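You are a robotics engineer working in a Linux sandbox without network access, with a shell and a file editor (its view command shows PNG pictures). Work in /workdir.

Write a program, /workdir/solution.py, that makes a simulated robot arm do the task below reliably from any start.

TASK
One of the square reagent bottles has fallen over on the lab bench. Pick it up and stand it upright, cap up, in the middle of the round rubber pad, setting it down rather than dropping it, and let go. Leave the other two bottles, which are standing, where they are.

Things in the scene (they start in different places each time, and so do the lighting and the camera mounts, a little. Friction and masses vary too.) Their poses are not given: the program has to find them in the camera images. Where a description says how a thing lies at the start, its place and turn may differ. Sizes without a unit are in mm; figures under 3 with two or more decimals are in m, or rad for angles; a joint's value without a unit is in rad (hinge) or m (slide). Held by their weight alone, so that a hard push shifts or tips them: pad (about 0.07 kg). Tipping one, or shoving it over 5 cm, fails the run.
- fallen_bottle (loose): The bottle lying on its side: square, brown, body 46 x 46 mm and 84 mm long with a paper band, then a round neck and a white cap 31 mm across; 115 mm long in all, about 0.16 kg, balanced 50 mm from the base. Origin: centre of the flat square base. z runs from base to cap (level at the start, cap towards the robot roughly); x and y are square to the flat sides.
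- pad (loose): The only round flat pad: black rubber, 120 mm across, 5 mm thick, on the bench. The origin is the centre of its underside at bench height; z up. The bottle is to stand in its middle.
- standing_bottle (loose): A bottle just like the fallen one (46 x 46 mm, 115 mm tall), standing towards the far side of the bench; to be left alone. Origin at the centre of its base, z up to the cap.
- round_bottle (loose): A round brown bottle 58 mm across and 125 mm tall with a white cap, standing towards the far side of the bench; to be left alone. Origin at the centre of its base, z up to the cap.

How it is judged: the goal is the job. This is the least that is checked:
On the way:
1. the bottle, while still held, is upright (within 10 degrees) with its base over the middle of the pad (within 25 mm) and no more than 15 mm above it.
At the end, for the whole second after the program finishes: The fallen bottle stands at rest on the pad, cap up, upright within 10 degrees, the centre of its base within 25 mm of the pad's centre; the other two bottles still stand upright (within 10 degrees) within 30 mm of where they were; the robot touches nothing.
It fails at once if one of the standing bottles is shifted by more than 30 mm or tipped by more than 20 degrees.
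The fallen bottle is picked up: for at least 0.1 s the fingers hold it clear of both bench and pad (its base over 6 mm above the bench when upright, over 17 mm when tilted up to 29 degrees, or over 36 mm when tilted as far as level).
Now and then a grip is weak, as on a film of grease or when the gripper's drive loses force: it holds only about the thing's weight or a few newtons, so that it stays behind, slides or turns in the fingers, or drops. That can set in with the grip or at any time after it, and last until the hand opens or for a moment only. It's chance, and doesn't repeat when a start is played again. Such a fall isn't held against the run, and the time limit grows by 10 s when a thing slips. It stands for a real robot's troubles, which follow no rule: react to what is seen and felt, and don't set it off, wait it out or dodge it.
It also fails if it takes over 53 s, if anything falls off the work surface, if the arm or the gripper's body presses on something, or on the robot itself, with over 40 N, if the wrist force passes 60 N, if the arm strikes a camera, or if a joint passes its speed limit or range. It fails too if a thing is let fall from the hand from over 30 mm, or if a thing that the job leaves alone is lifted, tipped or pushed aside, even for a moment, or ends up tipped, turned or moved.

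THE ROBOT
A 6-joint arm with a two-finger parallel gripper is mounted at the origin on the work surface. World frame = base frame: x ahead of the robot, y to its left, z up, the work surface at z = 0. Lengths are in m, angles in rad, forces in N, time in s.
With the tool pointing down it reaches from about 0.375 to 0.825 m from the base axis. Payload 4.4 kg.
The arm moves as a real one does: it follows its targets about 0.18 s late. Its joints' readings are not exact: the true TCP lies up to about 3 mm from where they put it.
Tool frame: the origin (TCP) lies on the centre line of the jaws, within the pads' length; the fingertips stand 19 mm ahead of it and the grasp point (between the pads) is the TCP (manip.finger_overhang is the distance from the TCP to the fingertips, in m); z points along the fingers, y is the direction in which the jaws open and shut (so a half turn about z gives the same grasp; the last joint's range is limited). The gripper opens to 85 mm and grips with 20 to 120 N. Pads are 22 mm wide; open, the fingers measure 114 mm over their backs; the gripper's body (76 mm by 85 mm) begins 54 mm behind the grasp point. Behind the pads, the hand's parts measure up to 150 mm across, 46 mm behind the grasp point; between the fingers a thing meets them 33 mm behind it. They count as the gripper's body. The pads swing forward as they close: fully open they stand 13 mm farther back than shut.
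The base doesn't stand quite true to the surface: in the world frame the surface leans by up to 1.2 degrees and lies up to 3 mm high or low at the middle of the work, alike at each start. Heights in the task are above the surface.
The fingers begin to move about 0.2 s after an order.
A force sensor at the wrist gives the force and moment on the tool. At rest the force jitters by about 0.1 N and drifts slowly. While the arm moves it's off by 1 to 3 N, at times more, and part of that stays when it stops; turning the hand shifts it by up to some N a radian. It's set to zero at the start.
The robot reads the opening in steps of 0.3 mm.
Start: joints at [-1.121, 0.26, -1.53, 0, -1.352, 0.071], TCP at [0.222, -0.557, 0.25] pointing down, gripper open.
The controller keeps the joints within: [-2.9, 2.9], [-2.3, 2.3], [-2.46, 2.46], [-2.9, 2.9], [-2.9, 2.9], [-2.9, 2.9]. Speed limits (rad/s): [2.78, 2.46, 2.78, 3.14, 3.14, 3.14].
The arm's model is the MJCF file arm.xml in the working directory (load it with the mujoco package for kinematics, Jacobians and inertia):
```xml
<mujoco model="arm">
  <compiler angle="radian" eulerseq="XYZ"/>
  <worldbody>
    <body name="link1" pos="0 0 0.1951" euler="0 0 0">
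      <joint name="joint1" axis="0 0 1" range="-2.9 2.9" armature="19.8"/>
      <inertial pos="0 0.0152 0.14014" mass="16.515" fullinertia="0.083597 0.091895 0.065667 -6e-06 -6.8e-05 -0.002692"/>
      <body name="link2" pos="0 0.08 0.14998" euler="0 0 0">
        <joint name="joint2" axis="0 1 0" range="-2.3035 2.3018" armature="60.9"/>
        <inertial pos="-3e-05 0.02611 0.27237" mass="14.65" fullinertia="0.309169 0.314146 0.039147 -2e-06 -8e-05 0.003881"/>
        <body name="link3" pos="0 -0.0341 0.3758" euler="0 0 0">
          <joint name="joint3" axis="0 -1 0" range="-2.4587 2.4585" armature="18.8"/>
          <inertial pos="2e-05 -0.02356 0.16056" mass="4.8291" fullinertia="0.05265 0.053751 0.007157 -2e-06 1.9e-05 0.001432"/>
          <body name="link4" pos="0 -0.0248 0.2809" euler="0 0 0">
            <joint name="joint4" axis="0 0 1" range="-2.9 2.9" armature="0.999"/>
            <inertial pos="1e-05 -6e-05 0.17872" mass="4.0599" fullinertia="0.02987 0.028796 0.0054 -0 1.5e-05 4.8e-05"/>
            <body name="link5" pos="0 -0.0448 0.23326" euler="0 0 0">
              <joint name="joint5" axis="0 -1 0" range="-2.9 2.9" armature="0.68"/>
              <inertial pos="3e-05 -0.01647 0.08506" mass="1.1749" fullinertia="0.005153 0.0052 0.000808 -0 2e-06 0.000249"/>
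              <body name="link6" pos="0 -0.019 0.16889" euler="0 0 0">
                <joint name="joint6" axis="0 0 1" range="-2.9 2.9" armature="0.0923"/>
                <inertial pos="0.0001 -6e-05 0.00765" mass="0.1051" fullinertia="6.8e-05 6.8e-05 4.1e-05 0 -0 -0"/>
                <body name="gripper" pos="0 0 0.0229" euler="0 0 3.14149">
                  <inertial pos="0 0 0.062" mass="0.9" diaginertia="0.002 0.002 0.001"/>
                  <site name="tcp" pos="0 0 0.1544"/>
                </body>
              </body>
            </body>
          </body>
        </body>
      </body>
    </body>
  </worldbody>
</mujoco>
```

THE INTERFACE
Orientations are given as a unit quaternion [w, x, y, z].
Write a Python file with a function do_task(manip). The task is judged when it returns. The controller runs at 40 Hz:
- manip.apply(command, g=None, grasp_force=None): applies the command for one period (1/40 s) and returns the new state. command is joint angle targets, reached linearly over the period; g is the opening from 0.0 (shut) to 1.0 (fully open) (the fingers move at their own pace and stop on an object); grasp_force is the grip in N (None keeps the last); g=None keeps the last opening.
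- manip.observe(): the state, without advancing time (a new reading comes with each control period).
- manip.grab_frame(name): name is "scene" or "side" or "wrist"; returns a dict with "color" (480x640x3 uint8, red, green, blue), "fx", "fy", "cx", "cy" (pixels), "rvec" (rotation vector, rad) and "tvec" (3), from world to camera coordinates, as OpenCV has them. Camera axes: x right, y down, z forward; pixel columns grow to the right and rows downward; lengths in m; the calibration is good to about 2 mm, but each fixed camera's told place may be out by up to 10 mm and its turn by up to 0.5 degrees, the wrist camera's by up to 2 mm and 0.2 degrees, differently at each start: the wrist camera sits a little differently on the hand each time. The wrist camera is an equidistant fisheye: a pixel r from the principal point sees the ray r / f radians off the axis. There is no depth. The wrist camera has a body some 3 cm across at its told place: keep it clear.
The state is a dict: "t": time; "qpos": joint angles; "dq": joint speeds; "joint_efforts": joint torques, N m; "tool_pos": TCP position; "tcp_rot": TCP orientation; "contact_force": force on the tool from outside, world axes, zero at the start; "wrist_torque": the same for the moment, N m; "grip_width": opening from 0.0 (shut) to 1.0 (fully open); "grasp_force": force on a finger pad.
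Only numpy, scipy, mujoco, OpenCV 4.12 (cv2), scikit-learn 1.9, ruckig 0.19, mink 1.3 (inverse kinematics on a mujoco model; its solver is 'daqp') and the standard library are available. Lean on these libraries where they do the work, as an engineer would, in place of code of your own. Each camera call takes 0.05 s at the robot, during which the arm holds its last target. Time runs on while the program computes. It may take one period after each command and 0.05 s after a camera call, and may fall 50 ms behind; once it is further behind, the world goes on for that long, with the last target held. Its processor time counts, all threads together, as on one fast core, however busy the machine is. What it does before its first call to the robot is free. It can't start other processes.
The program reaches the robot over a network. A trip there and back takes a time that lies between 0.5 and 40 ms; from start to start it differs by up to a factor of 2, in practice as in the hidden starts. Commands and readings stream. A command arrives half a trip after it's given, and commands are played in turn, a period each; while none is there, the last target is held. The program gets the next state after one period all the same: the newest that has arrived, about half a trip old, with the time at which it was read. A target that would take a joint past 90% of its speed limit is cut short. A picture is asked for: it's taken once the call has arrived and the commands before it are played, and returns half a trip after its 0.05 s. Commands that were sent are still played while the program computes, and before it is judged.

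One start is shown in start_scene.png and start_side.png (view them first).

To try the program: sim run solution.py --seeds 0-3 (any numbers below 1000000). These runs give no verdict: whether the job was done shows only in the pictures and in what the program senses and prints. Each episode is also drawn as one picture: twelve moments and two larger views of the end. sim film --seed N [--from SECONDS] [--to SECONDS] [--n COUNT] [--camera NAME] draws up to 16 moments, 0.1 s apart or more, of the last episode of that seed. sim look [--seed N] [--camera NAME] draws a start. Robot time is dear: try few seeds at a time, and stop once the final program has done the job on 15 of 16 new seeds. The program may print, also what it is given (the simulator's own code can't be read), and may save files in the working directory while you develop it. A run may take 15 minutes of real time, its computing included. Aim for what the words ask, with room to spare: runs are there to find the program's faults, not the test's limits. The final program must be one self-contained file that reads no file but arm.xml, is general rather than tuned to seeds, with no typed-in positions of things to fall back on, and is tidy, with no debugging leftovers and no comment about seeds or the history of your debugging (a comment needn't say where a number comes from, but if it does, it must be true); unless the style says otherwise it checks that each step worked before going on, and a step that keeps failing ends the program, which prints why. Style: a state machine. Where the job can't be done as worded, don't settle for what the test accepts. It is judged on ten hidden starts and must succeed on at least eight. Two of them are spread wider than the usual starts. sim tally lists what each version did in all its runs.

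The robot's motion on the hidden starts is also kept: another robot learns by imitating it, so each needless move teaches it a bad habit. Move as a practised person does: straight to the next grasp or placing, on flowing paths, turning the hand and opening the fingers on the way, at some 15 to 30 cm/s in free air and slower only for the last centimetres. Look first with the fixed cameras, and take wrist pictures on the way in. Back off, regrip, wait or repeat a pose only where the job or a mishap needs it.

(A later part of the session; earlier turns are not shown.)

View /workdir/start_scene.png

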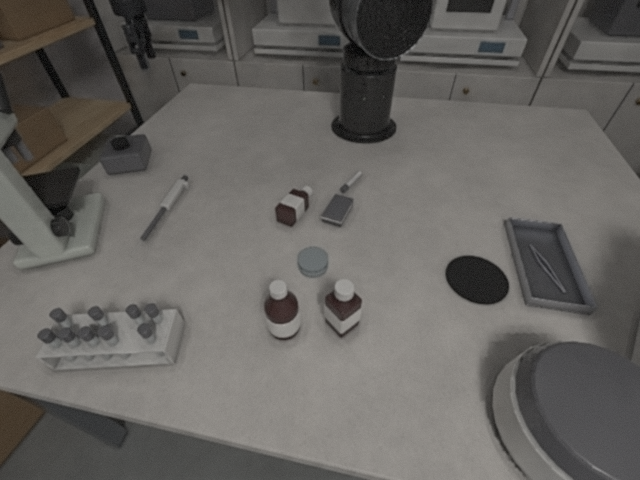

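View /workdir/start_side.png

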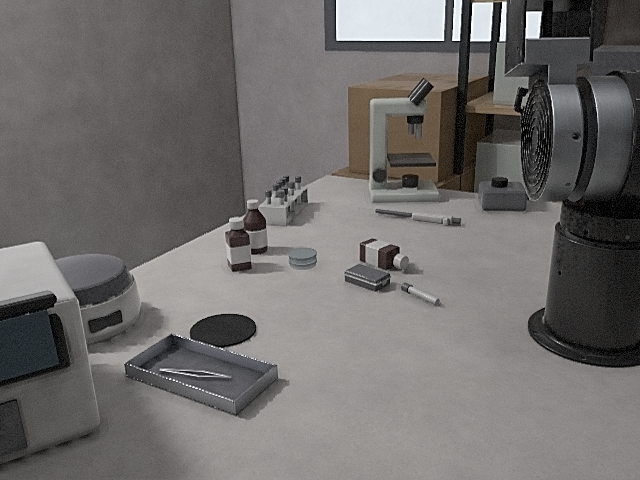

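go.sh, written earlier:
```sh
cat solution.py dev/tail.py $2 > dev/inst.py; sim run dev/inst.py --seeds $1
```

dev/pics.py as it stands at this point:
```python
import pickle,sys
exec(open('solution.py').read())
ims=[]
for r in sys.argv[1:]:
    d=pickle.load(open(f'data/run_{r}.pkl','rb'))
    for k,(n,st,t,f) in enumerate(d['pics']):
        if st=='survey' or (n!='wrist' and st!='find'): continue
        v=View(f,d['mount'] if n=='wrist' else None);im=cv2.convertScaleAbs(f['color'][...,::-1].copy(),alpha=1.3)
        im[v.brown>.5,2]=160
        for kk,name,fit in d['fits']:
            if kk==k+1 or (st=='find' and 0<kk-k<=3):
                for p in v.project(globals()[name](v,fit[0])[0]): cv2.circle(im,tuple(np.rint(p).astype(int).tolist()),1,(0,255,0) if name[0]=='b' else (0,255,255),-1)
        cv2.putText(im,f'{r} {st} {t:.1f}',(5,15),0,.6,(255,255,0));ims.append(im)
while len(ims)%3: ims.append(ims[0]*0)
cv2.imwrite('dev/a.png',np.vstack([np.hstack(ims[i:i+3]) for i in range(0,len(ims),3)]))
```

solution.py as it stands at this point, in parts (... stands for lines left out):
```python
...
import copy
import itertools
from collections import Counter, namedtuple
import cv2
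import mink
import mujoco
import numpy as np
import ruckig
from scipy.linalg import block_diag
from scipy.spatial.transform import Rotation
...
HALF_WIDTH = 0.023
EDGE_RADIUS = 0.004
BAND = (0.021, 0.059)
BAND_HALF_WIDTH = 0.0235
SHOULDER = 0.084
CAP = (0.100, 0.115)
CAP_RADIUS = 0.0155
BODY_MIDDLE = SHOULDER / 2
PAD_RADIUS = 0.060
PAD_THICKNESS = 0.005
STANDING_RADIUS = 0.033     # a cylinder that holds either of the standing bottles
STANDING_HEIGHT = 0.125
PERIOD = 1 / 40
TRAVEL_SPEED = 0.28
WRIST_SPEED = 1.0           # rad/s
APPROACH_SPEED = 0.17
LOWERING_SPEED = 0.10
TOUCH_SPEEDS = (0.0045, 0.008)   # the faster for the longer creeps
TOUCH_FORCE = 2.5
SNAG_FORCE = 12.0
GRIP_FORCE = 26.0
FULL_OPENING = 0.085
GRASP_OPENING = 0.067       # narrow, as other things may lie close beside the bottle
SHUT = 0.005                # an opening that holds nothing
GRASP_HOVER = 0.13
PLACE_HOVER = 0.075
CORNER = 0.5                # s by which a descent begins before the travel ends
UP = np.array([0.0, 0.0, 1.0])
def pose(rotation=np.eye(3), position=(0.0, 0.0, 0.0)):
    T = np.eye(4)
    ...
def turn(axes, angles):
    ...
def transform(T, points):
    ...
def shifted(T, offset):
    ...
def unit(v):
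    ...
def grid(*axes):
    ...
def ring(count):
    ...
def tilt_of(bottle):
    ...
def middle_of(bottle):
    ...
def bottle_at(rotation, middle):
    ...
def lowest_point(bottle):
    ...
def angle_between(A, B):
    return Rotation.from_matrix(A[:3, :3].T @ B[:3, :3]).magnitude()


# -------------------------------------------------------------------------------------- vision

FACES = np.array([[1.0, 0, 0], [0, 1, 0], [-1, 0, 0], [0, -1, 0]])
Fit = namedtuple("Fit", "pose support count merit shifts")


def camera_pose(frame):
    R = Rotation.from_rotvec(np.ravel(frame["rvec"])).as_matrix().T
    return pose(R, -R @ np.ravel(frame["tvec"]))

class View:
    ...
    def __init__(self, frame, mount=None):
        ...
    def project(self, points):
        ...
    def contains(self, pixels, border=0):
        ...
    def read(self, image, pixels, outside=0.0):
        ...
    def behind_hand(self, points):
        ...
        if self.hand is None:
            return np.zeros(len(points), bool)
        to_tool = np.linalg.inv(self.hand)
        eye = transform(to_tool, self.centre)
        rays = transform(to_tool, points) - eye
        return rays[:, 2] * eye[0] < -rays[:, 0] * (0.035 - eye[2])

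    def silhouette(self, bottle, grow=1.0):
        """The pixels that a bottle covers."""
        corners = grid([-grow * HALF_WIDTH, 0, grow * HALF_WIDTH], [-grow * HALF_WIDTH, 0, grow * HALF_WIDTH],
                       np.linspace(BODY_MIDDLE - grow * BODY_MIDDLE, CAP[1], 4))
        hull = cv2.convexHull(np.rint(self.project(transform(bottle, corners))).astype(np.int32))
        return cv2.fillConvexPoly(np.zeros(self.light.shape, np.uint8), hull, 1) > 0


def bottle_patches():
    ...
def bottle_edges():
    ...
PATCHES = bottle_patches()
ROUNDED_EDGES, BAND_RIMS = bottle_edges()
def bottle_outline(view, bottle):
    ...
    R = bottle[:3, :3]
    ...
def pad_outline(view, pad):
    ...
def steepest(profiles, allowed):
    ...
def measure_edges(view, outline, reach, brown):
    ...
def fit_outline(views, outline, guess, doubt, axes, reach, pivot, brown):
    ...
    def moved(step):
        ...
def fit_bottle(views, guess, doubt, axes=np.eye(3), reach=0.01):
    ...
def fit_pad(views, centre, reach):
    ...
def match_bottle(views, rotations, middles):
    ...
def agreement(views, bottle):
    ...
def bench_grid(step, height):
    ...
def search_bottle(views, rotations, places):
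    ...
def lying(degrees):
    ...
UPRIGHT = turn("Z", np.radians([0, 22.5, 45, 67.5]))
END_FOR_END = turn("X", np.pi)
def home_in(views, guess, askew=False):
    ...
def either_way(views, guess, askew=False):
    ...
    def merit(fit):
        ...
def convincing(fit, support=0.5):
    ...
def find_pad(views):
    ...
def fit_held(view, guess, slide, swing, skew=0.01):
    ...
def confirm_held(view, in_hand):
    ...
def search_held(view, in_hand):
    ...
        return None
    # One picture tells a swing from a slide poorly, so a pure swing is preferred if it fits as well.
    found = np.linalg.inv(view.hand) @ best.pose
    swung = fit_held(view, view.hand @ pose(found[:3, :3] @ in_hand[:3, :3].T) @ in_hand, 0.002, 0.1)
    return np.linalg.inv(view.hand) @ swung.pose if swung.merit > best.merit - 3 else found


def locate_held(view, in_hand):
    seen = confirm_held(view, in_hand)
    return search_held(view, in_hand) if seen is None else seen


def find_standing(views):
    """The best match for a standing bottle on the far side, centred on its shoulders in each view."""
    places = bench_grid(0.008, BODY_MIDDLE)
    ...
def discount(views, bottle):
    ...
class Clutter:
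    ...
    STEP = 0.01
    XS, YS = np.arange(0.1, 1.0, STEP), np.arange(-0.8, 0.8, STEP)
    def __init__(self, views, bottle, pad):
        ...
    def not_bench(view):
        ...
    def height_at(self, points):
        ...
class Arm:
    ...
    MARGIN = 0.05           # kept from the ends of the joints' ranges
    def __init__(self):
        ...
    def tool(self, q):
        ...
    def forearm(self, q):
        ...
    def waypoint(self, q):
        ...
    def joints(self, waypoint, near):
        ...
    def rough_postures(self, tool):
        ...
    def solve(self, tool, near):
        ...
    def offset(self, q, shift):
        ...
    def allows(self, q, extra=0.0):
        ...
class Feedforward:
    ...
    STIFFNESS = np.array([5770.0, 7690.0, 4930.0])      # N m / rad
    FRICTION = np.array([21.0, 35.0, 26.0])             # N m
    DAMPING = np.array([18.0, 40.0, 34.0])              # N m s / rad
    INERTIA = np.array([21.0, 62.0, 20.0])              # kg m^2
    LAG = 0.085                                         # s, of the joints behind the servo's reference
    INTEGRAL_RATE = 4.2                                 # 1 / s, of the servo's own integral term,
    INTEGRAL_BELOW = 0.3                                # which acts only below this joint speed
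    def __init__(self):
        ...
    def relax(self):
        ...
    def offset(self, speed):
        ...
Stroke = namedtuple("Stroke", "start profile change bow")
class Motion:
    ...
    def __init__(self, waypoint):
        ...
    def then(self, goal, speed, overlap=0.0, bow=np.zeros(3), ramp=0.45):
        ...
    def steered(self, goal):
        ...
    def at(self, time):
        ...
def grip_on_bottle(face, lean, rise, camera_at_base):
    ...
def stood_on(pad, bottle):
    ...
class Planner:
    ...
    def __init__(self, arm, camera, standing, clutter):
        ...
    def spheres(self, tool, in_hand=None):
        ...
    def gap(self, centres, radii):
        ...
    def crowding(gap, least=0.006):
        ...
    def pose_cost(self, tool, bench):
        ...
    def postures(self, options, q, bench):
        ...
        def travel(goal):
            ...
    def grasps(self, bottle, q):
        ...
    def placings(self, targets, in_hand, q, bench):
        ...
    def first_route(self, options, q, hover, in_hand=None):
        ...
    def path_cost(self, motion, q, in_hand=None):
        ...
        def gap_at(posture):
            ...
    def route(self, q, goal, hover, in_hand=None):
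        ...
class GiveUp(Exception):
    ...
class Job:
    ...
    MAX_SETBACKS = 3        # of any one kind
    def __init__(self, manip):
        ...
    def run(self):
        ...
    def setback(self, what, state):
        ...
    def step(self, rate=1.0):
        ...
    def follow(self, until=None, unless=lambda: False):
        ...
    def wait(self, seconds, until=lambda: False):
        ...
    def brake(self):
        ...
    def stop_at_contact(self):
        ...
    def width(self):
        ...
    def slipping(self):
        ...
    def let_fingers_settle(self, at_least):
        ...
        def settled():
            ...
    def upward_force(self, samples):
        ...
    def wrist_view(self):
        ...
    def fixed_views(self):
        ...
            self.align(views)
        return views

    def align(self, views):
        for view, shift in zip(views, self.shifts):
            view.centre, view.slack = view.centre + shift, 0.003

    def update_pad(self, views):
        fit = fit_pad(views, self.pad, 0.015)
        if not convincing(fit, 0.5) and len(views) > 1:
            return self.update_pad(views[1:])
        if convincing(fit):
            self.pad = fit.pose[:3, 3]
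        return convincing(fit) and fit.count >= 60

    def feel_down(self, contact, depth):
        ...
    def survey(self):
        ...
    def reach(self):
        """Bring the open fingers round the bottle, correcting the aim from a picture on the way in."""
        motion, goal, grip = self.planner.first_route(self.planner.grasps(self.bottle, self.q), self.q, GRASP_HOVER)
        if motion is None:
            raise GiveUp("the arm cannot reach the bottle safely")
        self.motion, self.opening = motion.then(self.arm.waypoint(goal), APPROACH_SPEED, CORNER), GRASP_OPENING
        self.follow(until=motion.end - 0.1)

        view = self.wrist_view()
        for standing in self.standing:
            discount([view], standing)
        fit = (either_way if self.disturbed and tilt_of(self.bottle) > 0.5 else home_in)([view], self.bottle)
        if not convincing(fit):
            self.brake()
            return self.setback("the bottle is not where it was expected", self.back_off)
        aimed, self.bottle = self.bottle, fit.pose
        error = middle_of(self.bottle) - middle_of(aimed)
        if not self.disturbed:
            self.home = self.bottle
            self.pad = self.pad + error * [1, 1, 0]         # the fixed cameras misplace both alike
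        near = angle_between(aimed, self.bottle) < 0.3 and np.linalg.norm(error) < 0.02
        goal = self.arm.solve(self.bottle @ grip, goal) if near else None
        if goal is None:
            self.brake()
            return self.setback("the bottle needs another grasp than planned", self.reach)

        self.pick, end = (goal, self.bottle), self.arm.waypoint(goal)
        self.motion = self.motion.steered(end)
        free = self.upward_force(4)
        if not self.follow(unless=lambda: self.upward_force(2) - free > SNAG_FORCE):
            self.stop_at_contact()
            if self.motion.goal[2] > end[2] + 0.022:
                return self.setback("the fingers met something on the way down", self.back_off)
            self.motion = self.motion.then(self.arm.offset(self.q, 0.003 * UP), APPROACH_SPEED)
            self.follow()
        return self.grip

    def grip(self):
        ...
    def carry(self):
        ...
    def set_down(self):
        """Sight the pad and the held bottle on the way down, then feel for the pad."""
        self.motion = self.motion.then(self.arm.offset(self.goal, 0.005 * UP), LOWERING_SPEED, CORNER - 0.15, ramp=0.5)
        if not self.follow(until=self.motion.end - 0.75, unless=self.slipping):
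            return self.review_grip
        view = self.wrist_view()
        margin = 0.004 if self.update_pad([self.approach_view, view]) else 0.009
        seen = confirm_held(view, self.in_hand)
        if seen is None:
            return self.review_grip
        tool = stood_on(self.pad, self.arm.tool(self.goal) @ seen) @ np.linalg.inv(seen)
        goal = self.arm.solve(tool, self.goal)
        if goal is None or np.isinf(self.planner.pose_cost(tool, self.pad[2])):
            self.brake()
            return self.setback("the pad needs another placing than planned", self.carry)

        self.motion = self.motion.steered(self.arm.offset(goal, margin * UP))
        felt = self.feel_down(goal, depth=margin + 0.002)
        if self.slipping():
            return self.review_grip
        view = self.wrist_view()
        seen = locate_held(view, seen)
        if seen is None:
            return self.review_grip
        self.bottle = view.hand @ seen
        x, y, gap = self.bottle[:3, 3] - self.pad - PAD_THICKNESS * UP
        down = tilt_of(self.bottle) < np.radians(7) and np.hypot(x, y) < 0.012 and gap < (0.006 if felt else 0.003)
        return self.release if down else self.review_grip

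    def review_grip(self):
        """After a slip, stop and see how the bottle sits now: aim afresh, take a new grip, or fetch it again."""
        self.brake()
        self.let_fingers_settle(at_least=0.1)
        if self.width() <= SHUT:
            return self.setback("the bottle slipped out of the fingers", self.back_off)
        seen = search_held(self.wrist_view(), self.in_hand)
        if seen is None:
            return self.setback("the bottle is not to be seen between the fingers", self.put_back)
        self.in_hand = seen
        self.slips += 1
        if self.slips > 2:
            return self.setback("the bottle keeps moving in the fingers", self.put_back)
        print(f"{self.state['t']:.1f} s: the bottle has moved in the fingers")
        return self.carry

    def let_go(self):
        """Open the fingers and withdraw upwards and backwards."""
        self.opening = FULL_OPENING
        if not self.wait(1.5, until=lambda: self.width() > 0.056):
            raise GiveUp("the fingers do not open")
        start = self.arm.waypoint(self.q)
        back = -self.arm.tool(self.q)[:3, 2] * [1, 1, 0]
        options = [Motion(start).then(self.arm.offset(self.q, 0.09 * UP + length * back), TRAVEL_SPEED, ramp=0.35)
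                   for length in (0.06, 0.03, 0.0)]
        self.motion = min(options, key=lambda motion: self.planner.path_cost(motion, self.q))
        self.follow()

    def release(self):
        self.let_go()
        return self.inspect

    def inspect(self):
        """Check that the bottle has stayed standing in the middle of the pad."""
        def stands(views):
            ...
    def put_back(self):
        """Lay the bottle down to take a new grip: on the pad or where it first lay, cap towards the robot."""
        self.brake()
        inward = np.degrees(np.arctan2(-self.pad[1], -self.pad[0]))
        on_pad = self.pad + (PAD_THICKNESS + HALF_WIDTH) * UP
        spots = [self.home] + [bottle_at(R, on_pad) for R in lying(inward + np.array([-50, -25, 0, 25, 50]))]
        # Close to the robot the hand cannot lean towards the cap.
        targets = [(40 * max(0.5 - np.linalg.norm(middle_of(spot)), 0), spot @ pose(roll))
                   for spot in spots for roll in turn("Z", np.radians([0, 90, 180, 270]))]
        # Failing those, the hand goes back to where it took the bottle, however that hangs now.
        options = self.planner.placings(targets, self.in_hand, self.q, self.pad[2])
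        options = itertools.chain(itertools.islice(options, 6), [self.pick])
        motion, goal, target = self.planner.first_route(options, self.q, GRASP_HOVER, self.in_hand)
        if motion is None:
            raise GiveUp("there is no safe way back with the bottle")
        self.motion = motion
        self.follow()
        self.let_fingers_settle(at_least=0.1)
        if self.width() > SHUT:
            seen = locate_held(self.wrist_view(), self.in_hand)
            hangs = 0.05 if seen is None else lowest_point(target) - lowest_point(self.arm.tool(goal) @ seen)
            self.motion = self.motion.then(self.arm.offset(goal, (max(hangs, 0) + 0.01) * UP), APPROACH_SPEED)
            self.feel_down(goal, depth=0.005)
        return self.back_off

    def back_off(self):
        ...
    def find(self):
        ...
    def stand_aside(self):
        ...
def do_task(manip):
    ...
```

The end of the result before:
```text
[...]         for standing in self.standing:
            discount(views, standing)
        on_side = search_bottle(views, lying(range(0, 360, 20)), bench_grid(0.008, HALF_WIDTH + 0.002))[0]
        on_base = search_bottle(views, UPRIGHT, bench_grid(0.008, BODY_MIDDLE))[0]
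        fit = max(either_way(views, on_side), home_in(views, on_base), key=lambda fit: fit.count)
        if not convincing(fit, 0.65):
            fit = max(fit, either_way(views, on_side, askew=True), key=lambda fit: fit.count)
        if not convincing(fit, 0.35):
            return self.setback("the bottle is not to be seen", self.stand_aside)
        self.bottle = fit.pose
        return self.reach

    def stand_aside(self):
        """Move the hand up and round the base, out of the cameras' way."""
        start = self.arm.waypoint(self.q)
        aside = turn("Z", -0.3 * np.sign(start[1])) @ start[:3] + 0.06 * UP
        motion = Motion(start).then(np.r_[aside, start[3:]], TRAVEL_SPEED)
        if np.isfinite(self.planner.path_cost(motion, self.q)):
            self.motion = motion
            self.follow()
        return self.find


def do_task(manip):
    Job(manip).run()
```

```bash
cd /workdir; python - <<'E'
exec(open('dev/ed.py').read())
rep("LOWERING_SPEED, CORNER - 0.15, ramp=0.5)","LOWERING_SPEED, CORNER, ramp=0.5)")
rep('''    def let_go(self):
        """Open the fingers and withdraw upwards and backwards."""''','''    def release(self):
        """Open the fingers and withdraw upwards and backwards."""''')
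rep('''        self.follow()

    def release(self):
        self.let_go()
        return self.inspect''','''        self.follow()
        return self.inspect''')
rep("        seen = search_held(self.wrist_view(), self.in_hand)\n        if seen is None:\n            return self.setback(\"the bottle is not to be seen between","        seen = locate_held(self.wrist_view(), self.in_hand)\n        if seen is None:\n            return self.setback(\"the bottle is not to be seen between")
rep('''    def update_pad(self, views):
''','''    def update_pad(self, views):
        """Correct the pad's place from wrist pictures. True if enough of its rim was seen to trust it."""
''')
rep('''        corners = grid([-grow * HALF_WIDTH, 0, grow * HALF_WIDTH], [-grow * HALF_WIDTH, 0, grow * HALF_WIDTH],
                       np.linspace(BODY_MIDDLE - grow * BODY_MIDDLE, CAP[1], 4))
''','''        across = grow * HALF_WIDTH * np.array([-1, 0, 1])
        corners = grid(across, across, np.linspace((1 - grow) * BODY_MIDDLE, CAP[1], 4))
''')
rep("def silhouette(self, bottle, grow=1.0):\n        \"\"\"The pixels that a bottle covers.\"\"\"","def silhouette(self, bottle, grow):\n        \"\"\"The pixels that a bottle covers, with its width grown by a factor.\"\"\"")
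rep('''Fit = namedtuple("Fit", "pose support count merit shifts")''','''
# count and support: the number and the share of outline points that found their edge; merit ranks rival
# fits; shifts: how far each camera's place had to give.
Fit = namedtuple("Fit", "pose support count merit shifts")''')
rep('''def locate_held(view, in_hand):
''','''def locate_held(view, in_hand):
    """The held bottle's pose in the tool frame, whether or not it has slipped; None if unseen."""
''')
save()
E
awk 'length>120{print FILENAME": "FNR}' solution.py; wc -l solution.py; sed -n 1,60p solution.py; sim run solution.py --seeds 100-105
```

```text
1221 solution.py
"""Stand the fallen reagent bottle upright in the middle of the rubber pad.

The bottle is gripped across its flats with the hand leaning towards the cap, so that a quarter
turn on the way leaves it upright with the hand still clear of the bench. The fixed cameras give
the layout; wrist pictures taken on the way in correct the grasp and the placing and show how the
bottle sits in the fingers. The last millimetres of the placing are felt with the wrist sensor.

Poses are 4x4 matrices; lengths are in m, angles in rad, forces in N.
"""
import copy
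import itertools
from collections import Counter, namedtuple

import cv2
import mink
import mujoco
import numpy as np
import ruckig
from scipy.linalg import block_diag
from scipy.spatial.transform import Rotation

cv2.setNumThreads(1)

# The bottle, along its axis from the base, and the pad.
HALF_WIDTH = 0.023
EDGE_RADIUS = 0.004
BAND = (0.021, 0.059)
BAND_HALF_WIDTH = 0.0235
SHOULDER = 0.084
CAP = (0.100, 0.115)
CAP_RADIUS = 0.0155
BODY_MIDDLE = SHOULDER / 2
PAD_RADIUS = 0.060
PAD_THICKNESS = 0.005
STANDING_RADIUS = 0.033     # a cylinder that holds either of the standing bottles
STANDING_HEIGHT = 0.125

PERIOD = 1 / 40
TRAVEL_SPEED = 0.28
WRIST_SPEED = 1.0           # rad/s
APPROACH_SPEED = 0.17
LOWERING_SPEED = 0.10
TOUCH_SPEEDS = (0.0045, 0.008)   # the faster for the longer creeps
TOUCH_FORCE = 2.5
SNAG_FORCE = 12.0
GRIP_FORCE = 26.0
FULL_OPENING = 0.085
GRASP_OPENING = 0.067       # narrow, as other things may lie close beside the bottle
SHUT = 0.005                # an opening that holds nothing
GRASP_HOVER = 0.13
PLACE_HOVER = 0.075
CORNER = 0.5                # s by which a descent begins before the travel ends

UP = np.array([0.0, 0.0, 1.0])


# ------------------------------------------------------------------------------------ geometry

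def pose(rotation=np.eye(3), position=(0.0, 0.0, 0.0)):
    T = np.eye(4)
seed 100: ran (12.04 s)
  peaks (forces smoothed over 0.04 s; joint_speed as a share of its limit): {'wrist_N': 10.61, 'joint_speed': 0.34}
  printed:
    The bottle stands on the pad.
seed 101: ran (12.27 s)
  peaks (forces smoothed over 0.04 s; joint_speed as a share of its limit): {'wrist_N': 17.9, 'joint_speed': 0.34}
  printed:
    The bottle stands on the pad.
seed 102: ran (11.12 s)
  peaks (forces smoothed over 0.04 s; joint_speed as a share of its limit): {'wrist_N': 14.95, 'joint_speed': 0.29}
  printed:
    The bottle stands on the pad.
seed 103: ran (13.07 s)
  peaks (forces smoothed over 0.04 s; joint_speed as a share of its limit): {'wrist_N': 20.04, 'joint_speed': 0.25}
  printed:
    The bottle stands on the pad.
seed 104: ran (10.79 s)
  peaks (forces smoothed over 0.04 s; joint_speed as a share of its limit): {'wrist_N': 27.7, 'joint_speed': 0.34}
  printed:
    The bottle stands on the pad.
seed 105: ran (11.25 s)
  peaks (forces smoothed over 0.04 s; joint_speed as a share of its limit): {'wrist_N': 15.98, 'joint_speed': 0.34}
  printed:
    The bottle stands on the pad.
seed 100 drawn, picture: /workdir/pics/film_44_100.png
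seed 101 drawn, picture: /workdir/pics/film_44_101.png
seed 102 drawn, picture: /workdir/pics/film_44_102.png
seed 103 drawn, picture: /workdir/pics/film_44_103.png
seed 104 drawn, picture: /workdir/pics/film_44_104.png
seed 105 drawn, picture: /workdir/pics/film_44_105.png
6 run
```

```bash
cd /workdir; sim run solution.py --seeds 106-110; cat > dev/ends.py <<'E'
import cv2,glob,sys,numpy as np
ims=[]
for s in range(int(sys.argv[1]),int(sys.argv[2])+1):
    im=cv2.imread(sorted(glob.glob(f'pics/film_*_{s}.png'))[-1])
    t=np.hstack([cv2.resize(im[60:190,70:240],(230,176)),cv2.resize(im[510:640,970:1140],(230,176)),cv2.resize(im[675:],(470,176))]);t=cv2.convertScaleAbs(t,alpha=1.3)
    cv2.putText(t,str(s),(3,20),0,.7,(0,255,255),2);ims.append(t)
if len(ims)%2: ims.append(ims[0]*0)
cv2.imwrite('dev/a.png',np.vstack([np.hstack(ims[i:i+2]) for i in range(0,len(ims),2)]))
E
python dev/ends.py 100 110
```

View /workdir/dev/a.png

```text
seed 106: ran (12.48 s)
  peaks (forces smoothed over 0.04 s; joint_speed as a share of its limit): {'wrist_N': 15.64, 'joint_speed': 0.34}
  printed:
    The bottle stands on the pad.
seed 107: ran (11.41 s)
  peaks (forces smoothed over 0.04 s; joint_speed as a share of its limit): {'wrist_N': 17.89, 'joint_speed': 0.34}
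  printed:
    The bottle stands on the pad.
seed 108: ran (11.92 s)
  peaks (forces smoothed over 0.04 s; joint_speed as a share of its limit): {'wrist_N': 25.06, 'joint_speed': 0.34}
  printed:
    The bottle stands on the pad.
seed 109: ran (13.17 s)
  peaks (forces smoothed over 0.04 s; joint_speed as a share of its limit): {'wrist_N': 18.22, 'joint_speed': 0.34}
  printed:
    The bottle stands on the pad.
seed 110: ran (12.79 s)
  peaks (forces smoothed over 0.04 s; joint_speed as a share of its limit): {'wrist_N': 18.13, 'joint_speed': 0.34}
  printed:
    The bottle stands on the pad.
seed 106 drawn, picture: /workdir/pics/film_49_106.png
seed 107 drawn, picture: /workdir/pics/film_49_107.png
seed 108 drawn, picture: /workdir/pics/film_49_108.png
seed 109 drawn, picture: /workdir/pics/film_49_109.png
seed 110 drawn, picture: /workdir/pics/film_49_110.png
5 run
```

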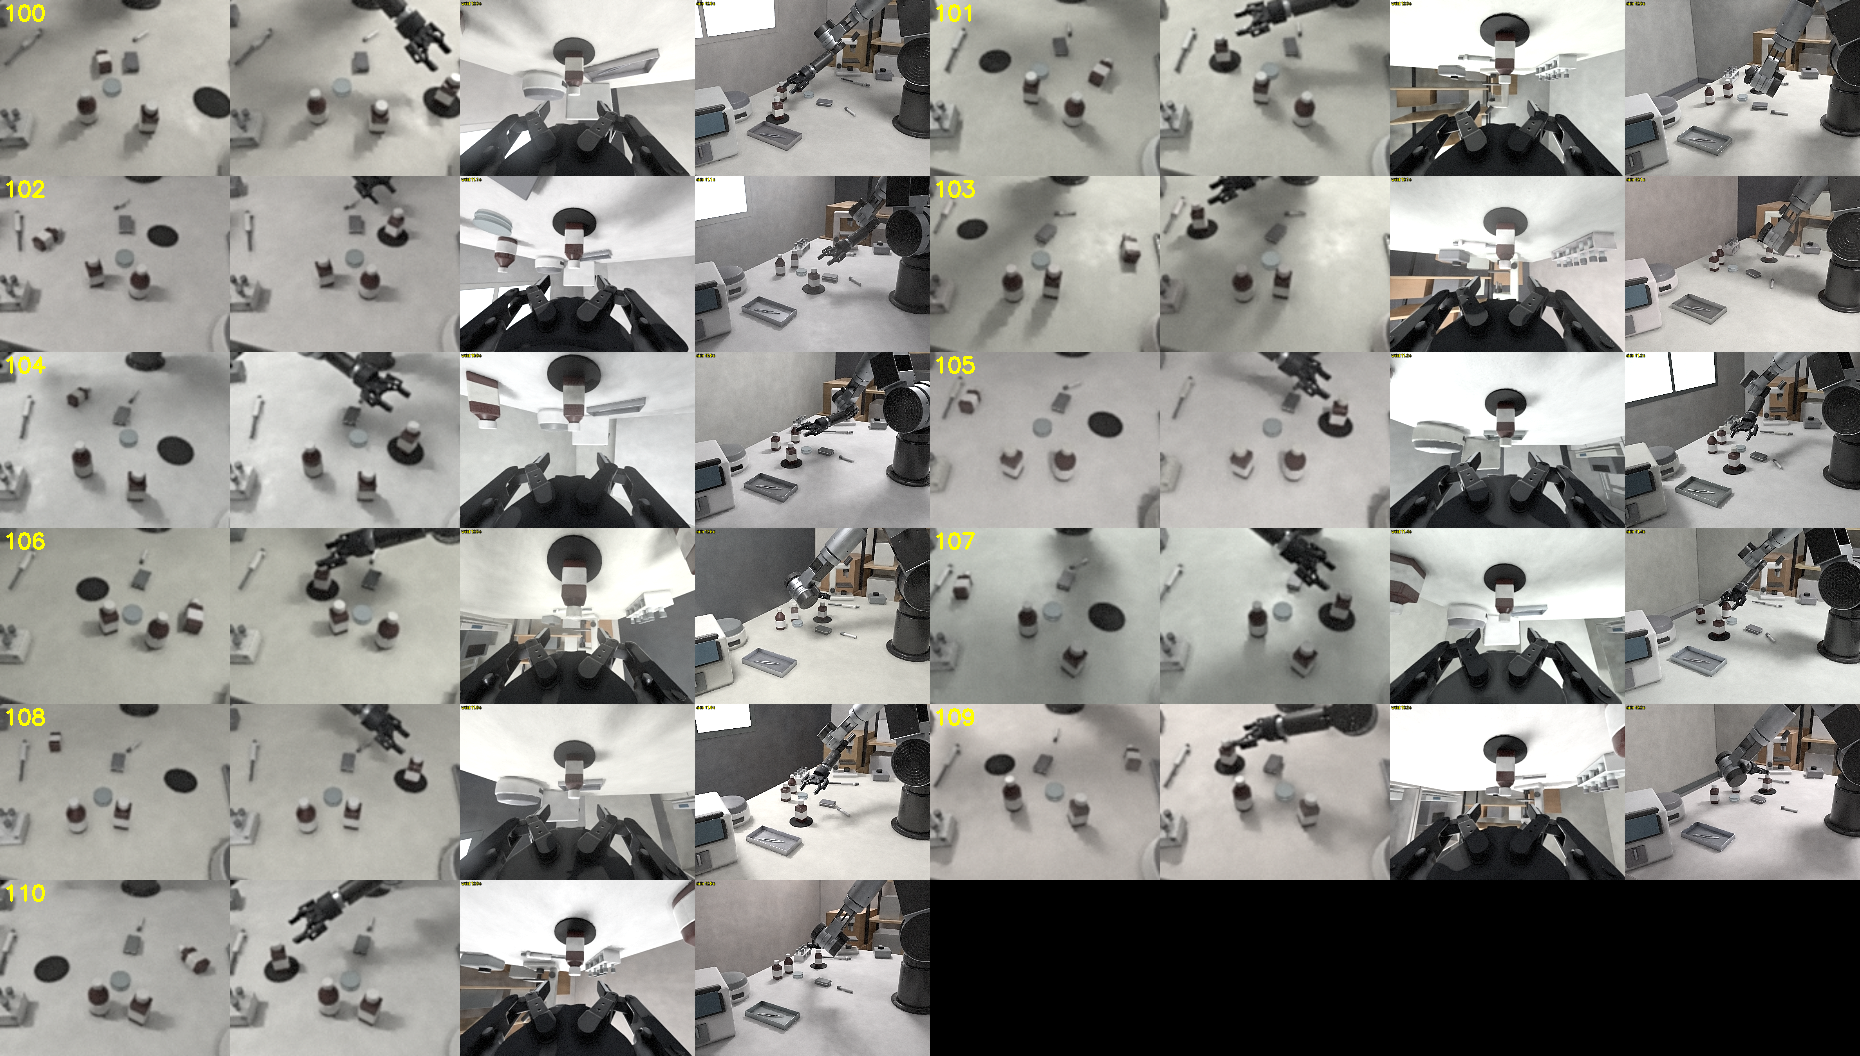

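```bash
cd /workdir; sh dev/go.sh 10 dev/hook1.py; sim run solution.py --seeds 111-115; python dev/ends.py 111 115
```

View /workdir/dev/a.png

```text
seed 10: ran (42.08 s, 0.42 s of it while the program computed)
  peaks (forces smoothed over 0.04 s; joint_speed as a share of its limit): {'wrist_N': 18.77, 'joint_speed': 0.35}
  printed:
    0.00 survey w=85.1 gf=0 [ 0.2218 -0.5572  0.2497] 
    0.23 reach w=85.1 gf=0 [ 0.2218 -0.5572  0.2497] 
    3.52 grip w=67.2 gf=0 [ 0.5946 -0.2855  0.0254] 
    4.00 carry w=45.5 gf=26 [ 0.5947 -0.2857  0.0228] [-0.0071  0.0009  0.0563]
    HOOK drop 5.775
    6.05 review_grip w=51.3 gf=1 [ 0.5683 -0.0207  0.1308] [-0.0071  0.0009  0.0563]
    6.8 s: the bottle slipped out of the fingers
    6.78 back_off w=0.0 gf=0 [0.5828 0.0514 0.1337] [-0.0071  0.0009  0.0563]
    7.55 find w=67.2 gf=0 [0.5833 0.0521 0.1678] [-0.0071  0.0009  0.0563]
    7.92 reach w=67.2 gf=0 [0.5826 0.0519 0.17  ] [-0.0071  0.0009  0.0563]
    11.62 grip w=67.2 gf=0 [0.6425 0.0742 0.0304] [-0.0071  0.0009  0.0563]
    12.07 carry w=48.6 gf=25 [0.6437 0.0759 0.0291] [-0.0065  0.0002  0.0334]
    12.1 s: the bottle cannot be stood on the pad from this grip
    12.07 put_back w=48.6 gf=25 [0.6437 0.0759 0.0291] [-0.0065  0.0002  0.0334]
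    29.70 back_off w=48.6 gf=25 [ 0.6177 -0.2836  0.0232] [-0.0065  0.0002  0.0334]
    31.25 find w=67.2 gf=0 [ 0.6188 -0.2814  0.164 ] [-0.0065  0.0002  0.0334]
    31.51 reach w=67.2 gf=0 [ 0.6175 -0.2828  0.1685] [-0.0065  0.0002  0.0334]
    34.25 grip w=67.2 gf=0 [ 0.596  -0.2865  0.024 ] [-0.0065  0.0002  0.0334]
    34.73 carry w=45.5 gf=26 [ 0.5964 -0.2869  0.0221] [-0.007   0.0007  0.0564]
    37.18 set_down w=45.5 gf=27 [0.5867 0.0622 0.1312] [-0.007   0.0007  0.0564]
    39.39 release w=45.5 gf=29 [0.6178 0.1433 0.0599] [-0.007   0.0007  0.0564]
    40.67 inspect w=85.1 gf=0 [0.6019 0.0979 0.1432] [-0.007   0.0007  0.0564]
    The bottle stands on the pad.
    fits p0.93 b0.91 b0.88 b0.62 b0.46 b0.10 b0.71 b0.51 b0.60 b0.50 b0.37 b0.40 b0.40 b0.19
    min grasp force (6.025, 0.15602965839207172) final off pad mm [2.0625 0.224  5.4736]
    saved 2153
seed 10 drawn, picture: /workdir/pics/film_50_10.png
1 run
seed 111: ran (11.61 s)
  peaks (forces smoothed over 0.04 s; joint_speed as a share of its limit): {'wrist_N': 12.77, 'joint_speed': 0.35}
  printed:
    The bottle stands on the pad.
seed 112: ran (11.16 s)
  peaks (forces smoothed over 0.04 s; joint_speed as a share of its limit): {'wrist_N': 28.93, 'joint_speed': 0.34}
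  printed:
    The bottle stands on the pad.
seed 113: ran (10.65 s)
  peaks (forces smoothed over 0.04 s; joint_speed as a share of its limit): {'wrist_N': 22.46, 'joint_speed': 0.34}
  printed:
    The bottle stands on the pad.
seed 114: ran (11.96 s)
  peaks (forces smoothed over 0.04 s; joint_speed as a share of its limit): {'wrist_N': 31.5, 'joint_speed': 0.34}
  printed:
    The bottle stands on the pad.
seed 115: ran (12.04 s)
  peaks (forces smoothed over 0.04 s; joint_speed as a share of its limit): {'wrist_N': 26.8, 'joint_speed': 0.33}
  printed:
    The bottle stands on the pad.
seed 111 drawn, picture: /workdir/pics/film_55_111.png
seed 112 drawn, picture: /workdir/pics/film_55_112.png
seed 113 drawn, picture: /workdir/pics/film_55_113.png
seed 114 drawn, picture: /workdir/pics/film_55_114.png
seed 115 drawn, picture: /workdir/pics/film_55_115.png
5 run
```

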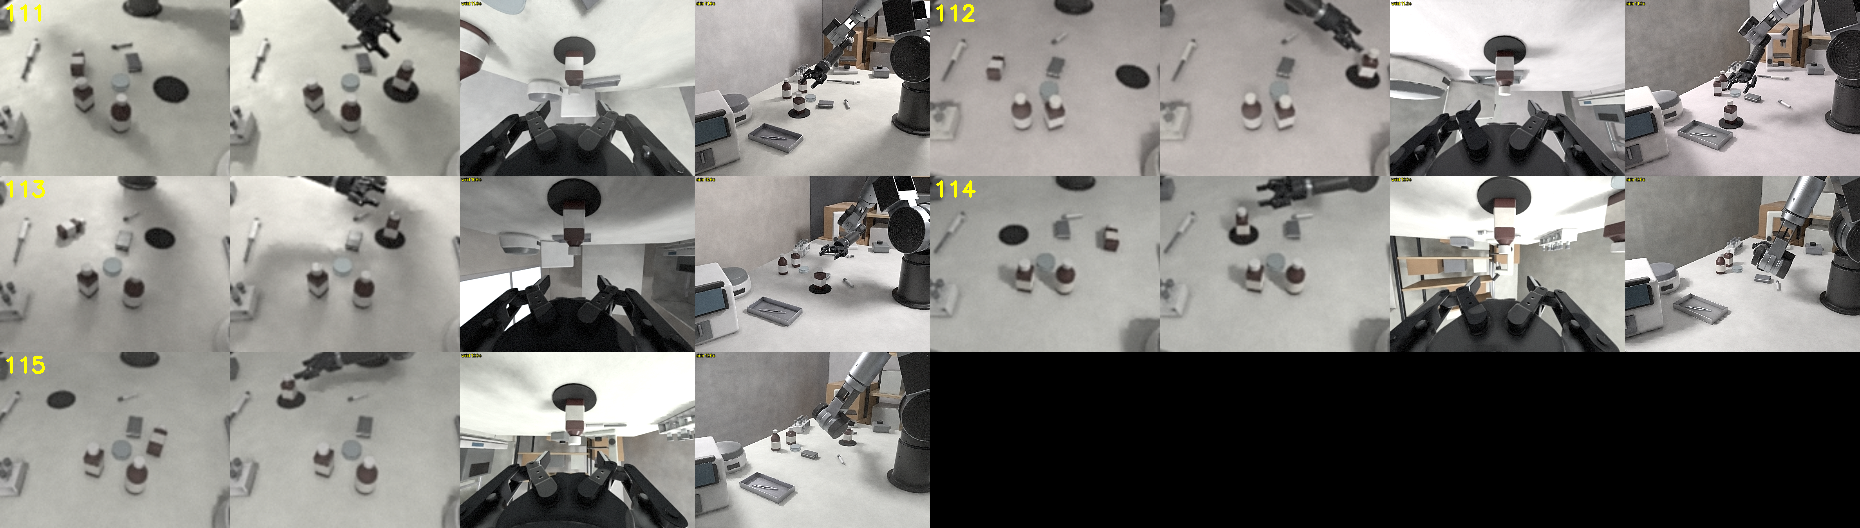

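```bash
cd /workdir; sim tally | tail -30; grep -nE "seed|pickle|open\(|TODO|print\(" solution.py
```

```text
version 1, dev/cap.py: 18 runs, on seeds 0-15; peak wrist force 0 N, highest fall 0 mm, largest shift of a thing to be left alone 0 mm
version 2, dev/hover.py: 1 runs, on seeds 0; peak wrist force 2 N, highest fall 0 mm, largest shift of a thing to be left alone 0 mm
version 3, dev/inst.py: 2 runs, on seeds 0-1; peak wrist force 72 N, highest fall 0 mm, largest shift of a thing to be left alone 0 mm
version 4, dev/inst.py: 3 runs, on seeds 1-3; peak wrist force 22 N, highest fall 0 mm, largest shift of a thing to be left alone 0 mm
version 5, dev/inst.py: 6 runs, on seeds 4-9; peak wrist force 37 N, highest fall 0 mm, largest shift of a thing to be left alone 0 mm
version 6, dev/inst.py: 2 runs, on seeds 10-11; peak wrist force 20 N, highest fall 48 mm, largest shift of a thing to be left alone 81 mm
version 7, dev/inst.py: 4 runs, on seeds 10,12-14; peak wrist force 25 N, highest fall 60 mm, largest shift of a thing to be left alone 55 mm
version 8, dev/inst.py: 1 runs, on seeds 10; peak wrist force 33 N, highest fall 46 mm, largest shift of a thing to be left alone 33 mm
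version 9, dev/inst.py: 1 runs, on seeds 15; peak wrist force 38 N, highest fall 0 mm, largest shift of a thing to be left alone 0 mm
version 10, solution.py as it stands: 16 runs, on seeds 100-115; peak wrist force 32 N, highest fall 0 mm, largest shift of a thing to be left alone 0 mm
version 11, dev/inst.py: 1 runs, on seeds 10; peak wrist force 19 N, highest fall 42 mm, largest shift of a thing to be left alone 33 mm
886:            print(f"Giving up in state '{state.__name__}': {reason}")
889:            print("The bottle stands on the pad.")
896:        print(f"{self.state['t']:.1f} s: {what}")
1132:        print(f"{self.state['t']:.1f} s: the bottle has moved in the fingers")
```

```bash
cd /workdir; python - <<'E'
import pickle,cv2,numpy as np
rows=[]
for r in (2153,1622,1560,1787):
    d=pickle.load(open(f'data/run_{r}.pkl','rb'));row=[]
    for n,st,t,f in d['pics']:
        if n=='scene':
            im=cv2.convertScaleAbs(f['color'][150:370,190:520,::-1].copy(),alpha=1.5);cv2.putText(im,f'{r} {st} {t:.1f}',(3,15),0,.5,(0,255,255));row.append(im)
    s={2153:10,1622:11,1560:13,1787:14}[r]
    import glob
    im=cv2.imread(sorted(glob.glob(f'pics/film_*_{s}.png'))[-1])[450:675,900:1200];im=cv2.resize(im,(640,480))[150:370,190:520]
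    row=(row+[row[0]*0])[:3]+[cv2.convertScaleAbs(im,alpha=1.5)];rows.append(np.hstack(row))
cv2.imwrite('dev/a.png',np.vstack(rows))
E
```

View /workdir/dev/a.png

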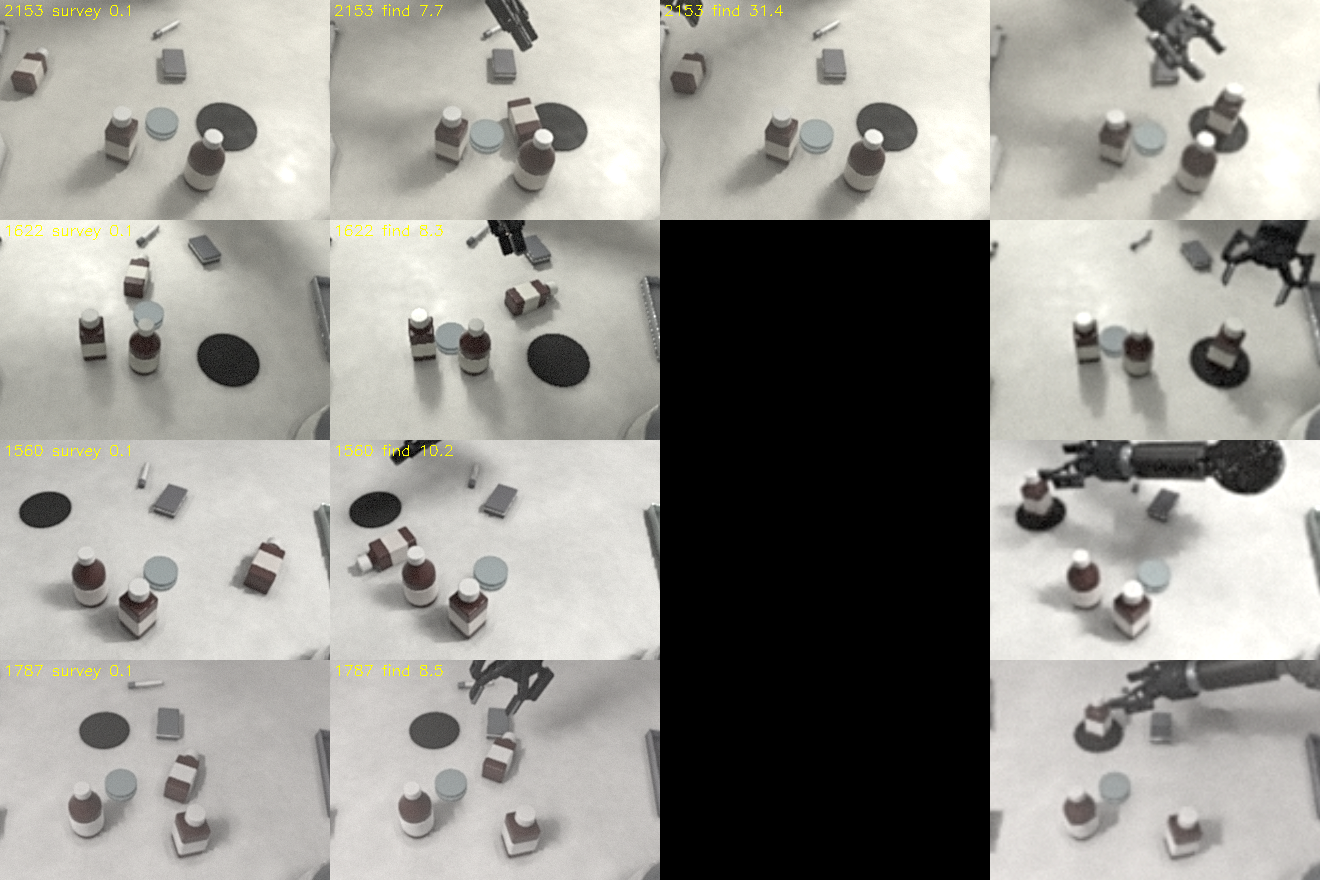

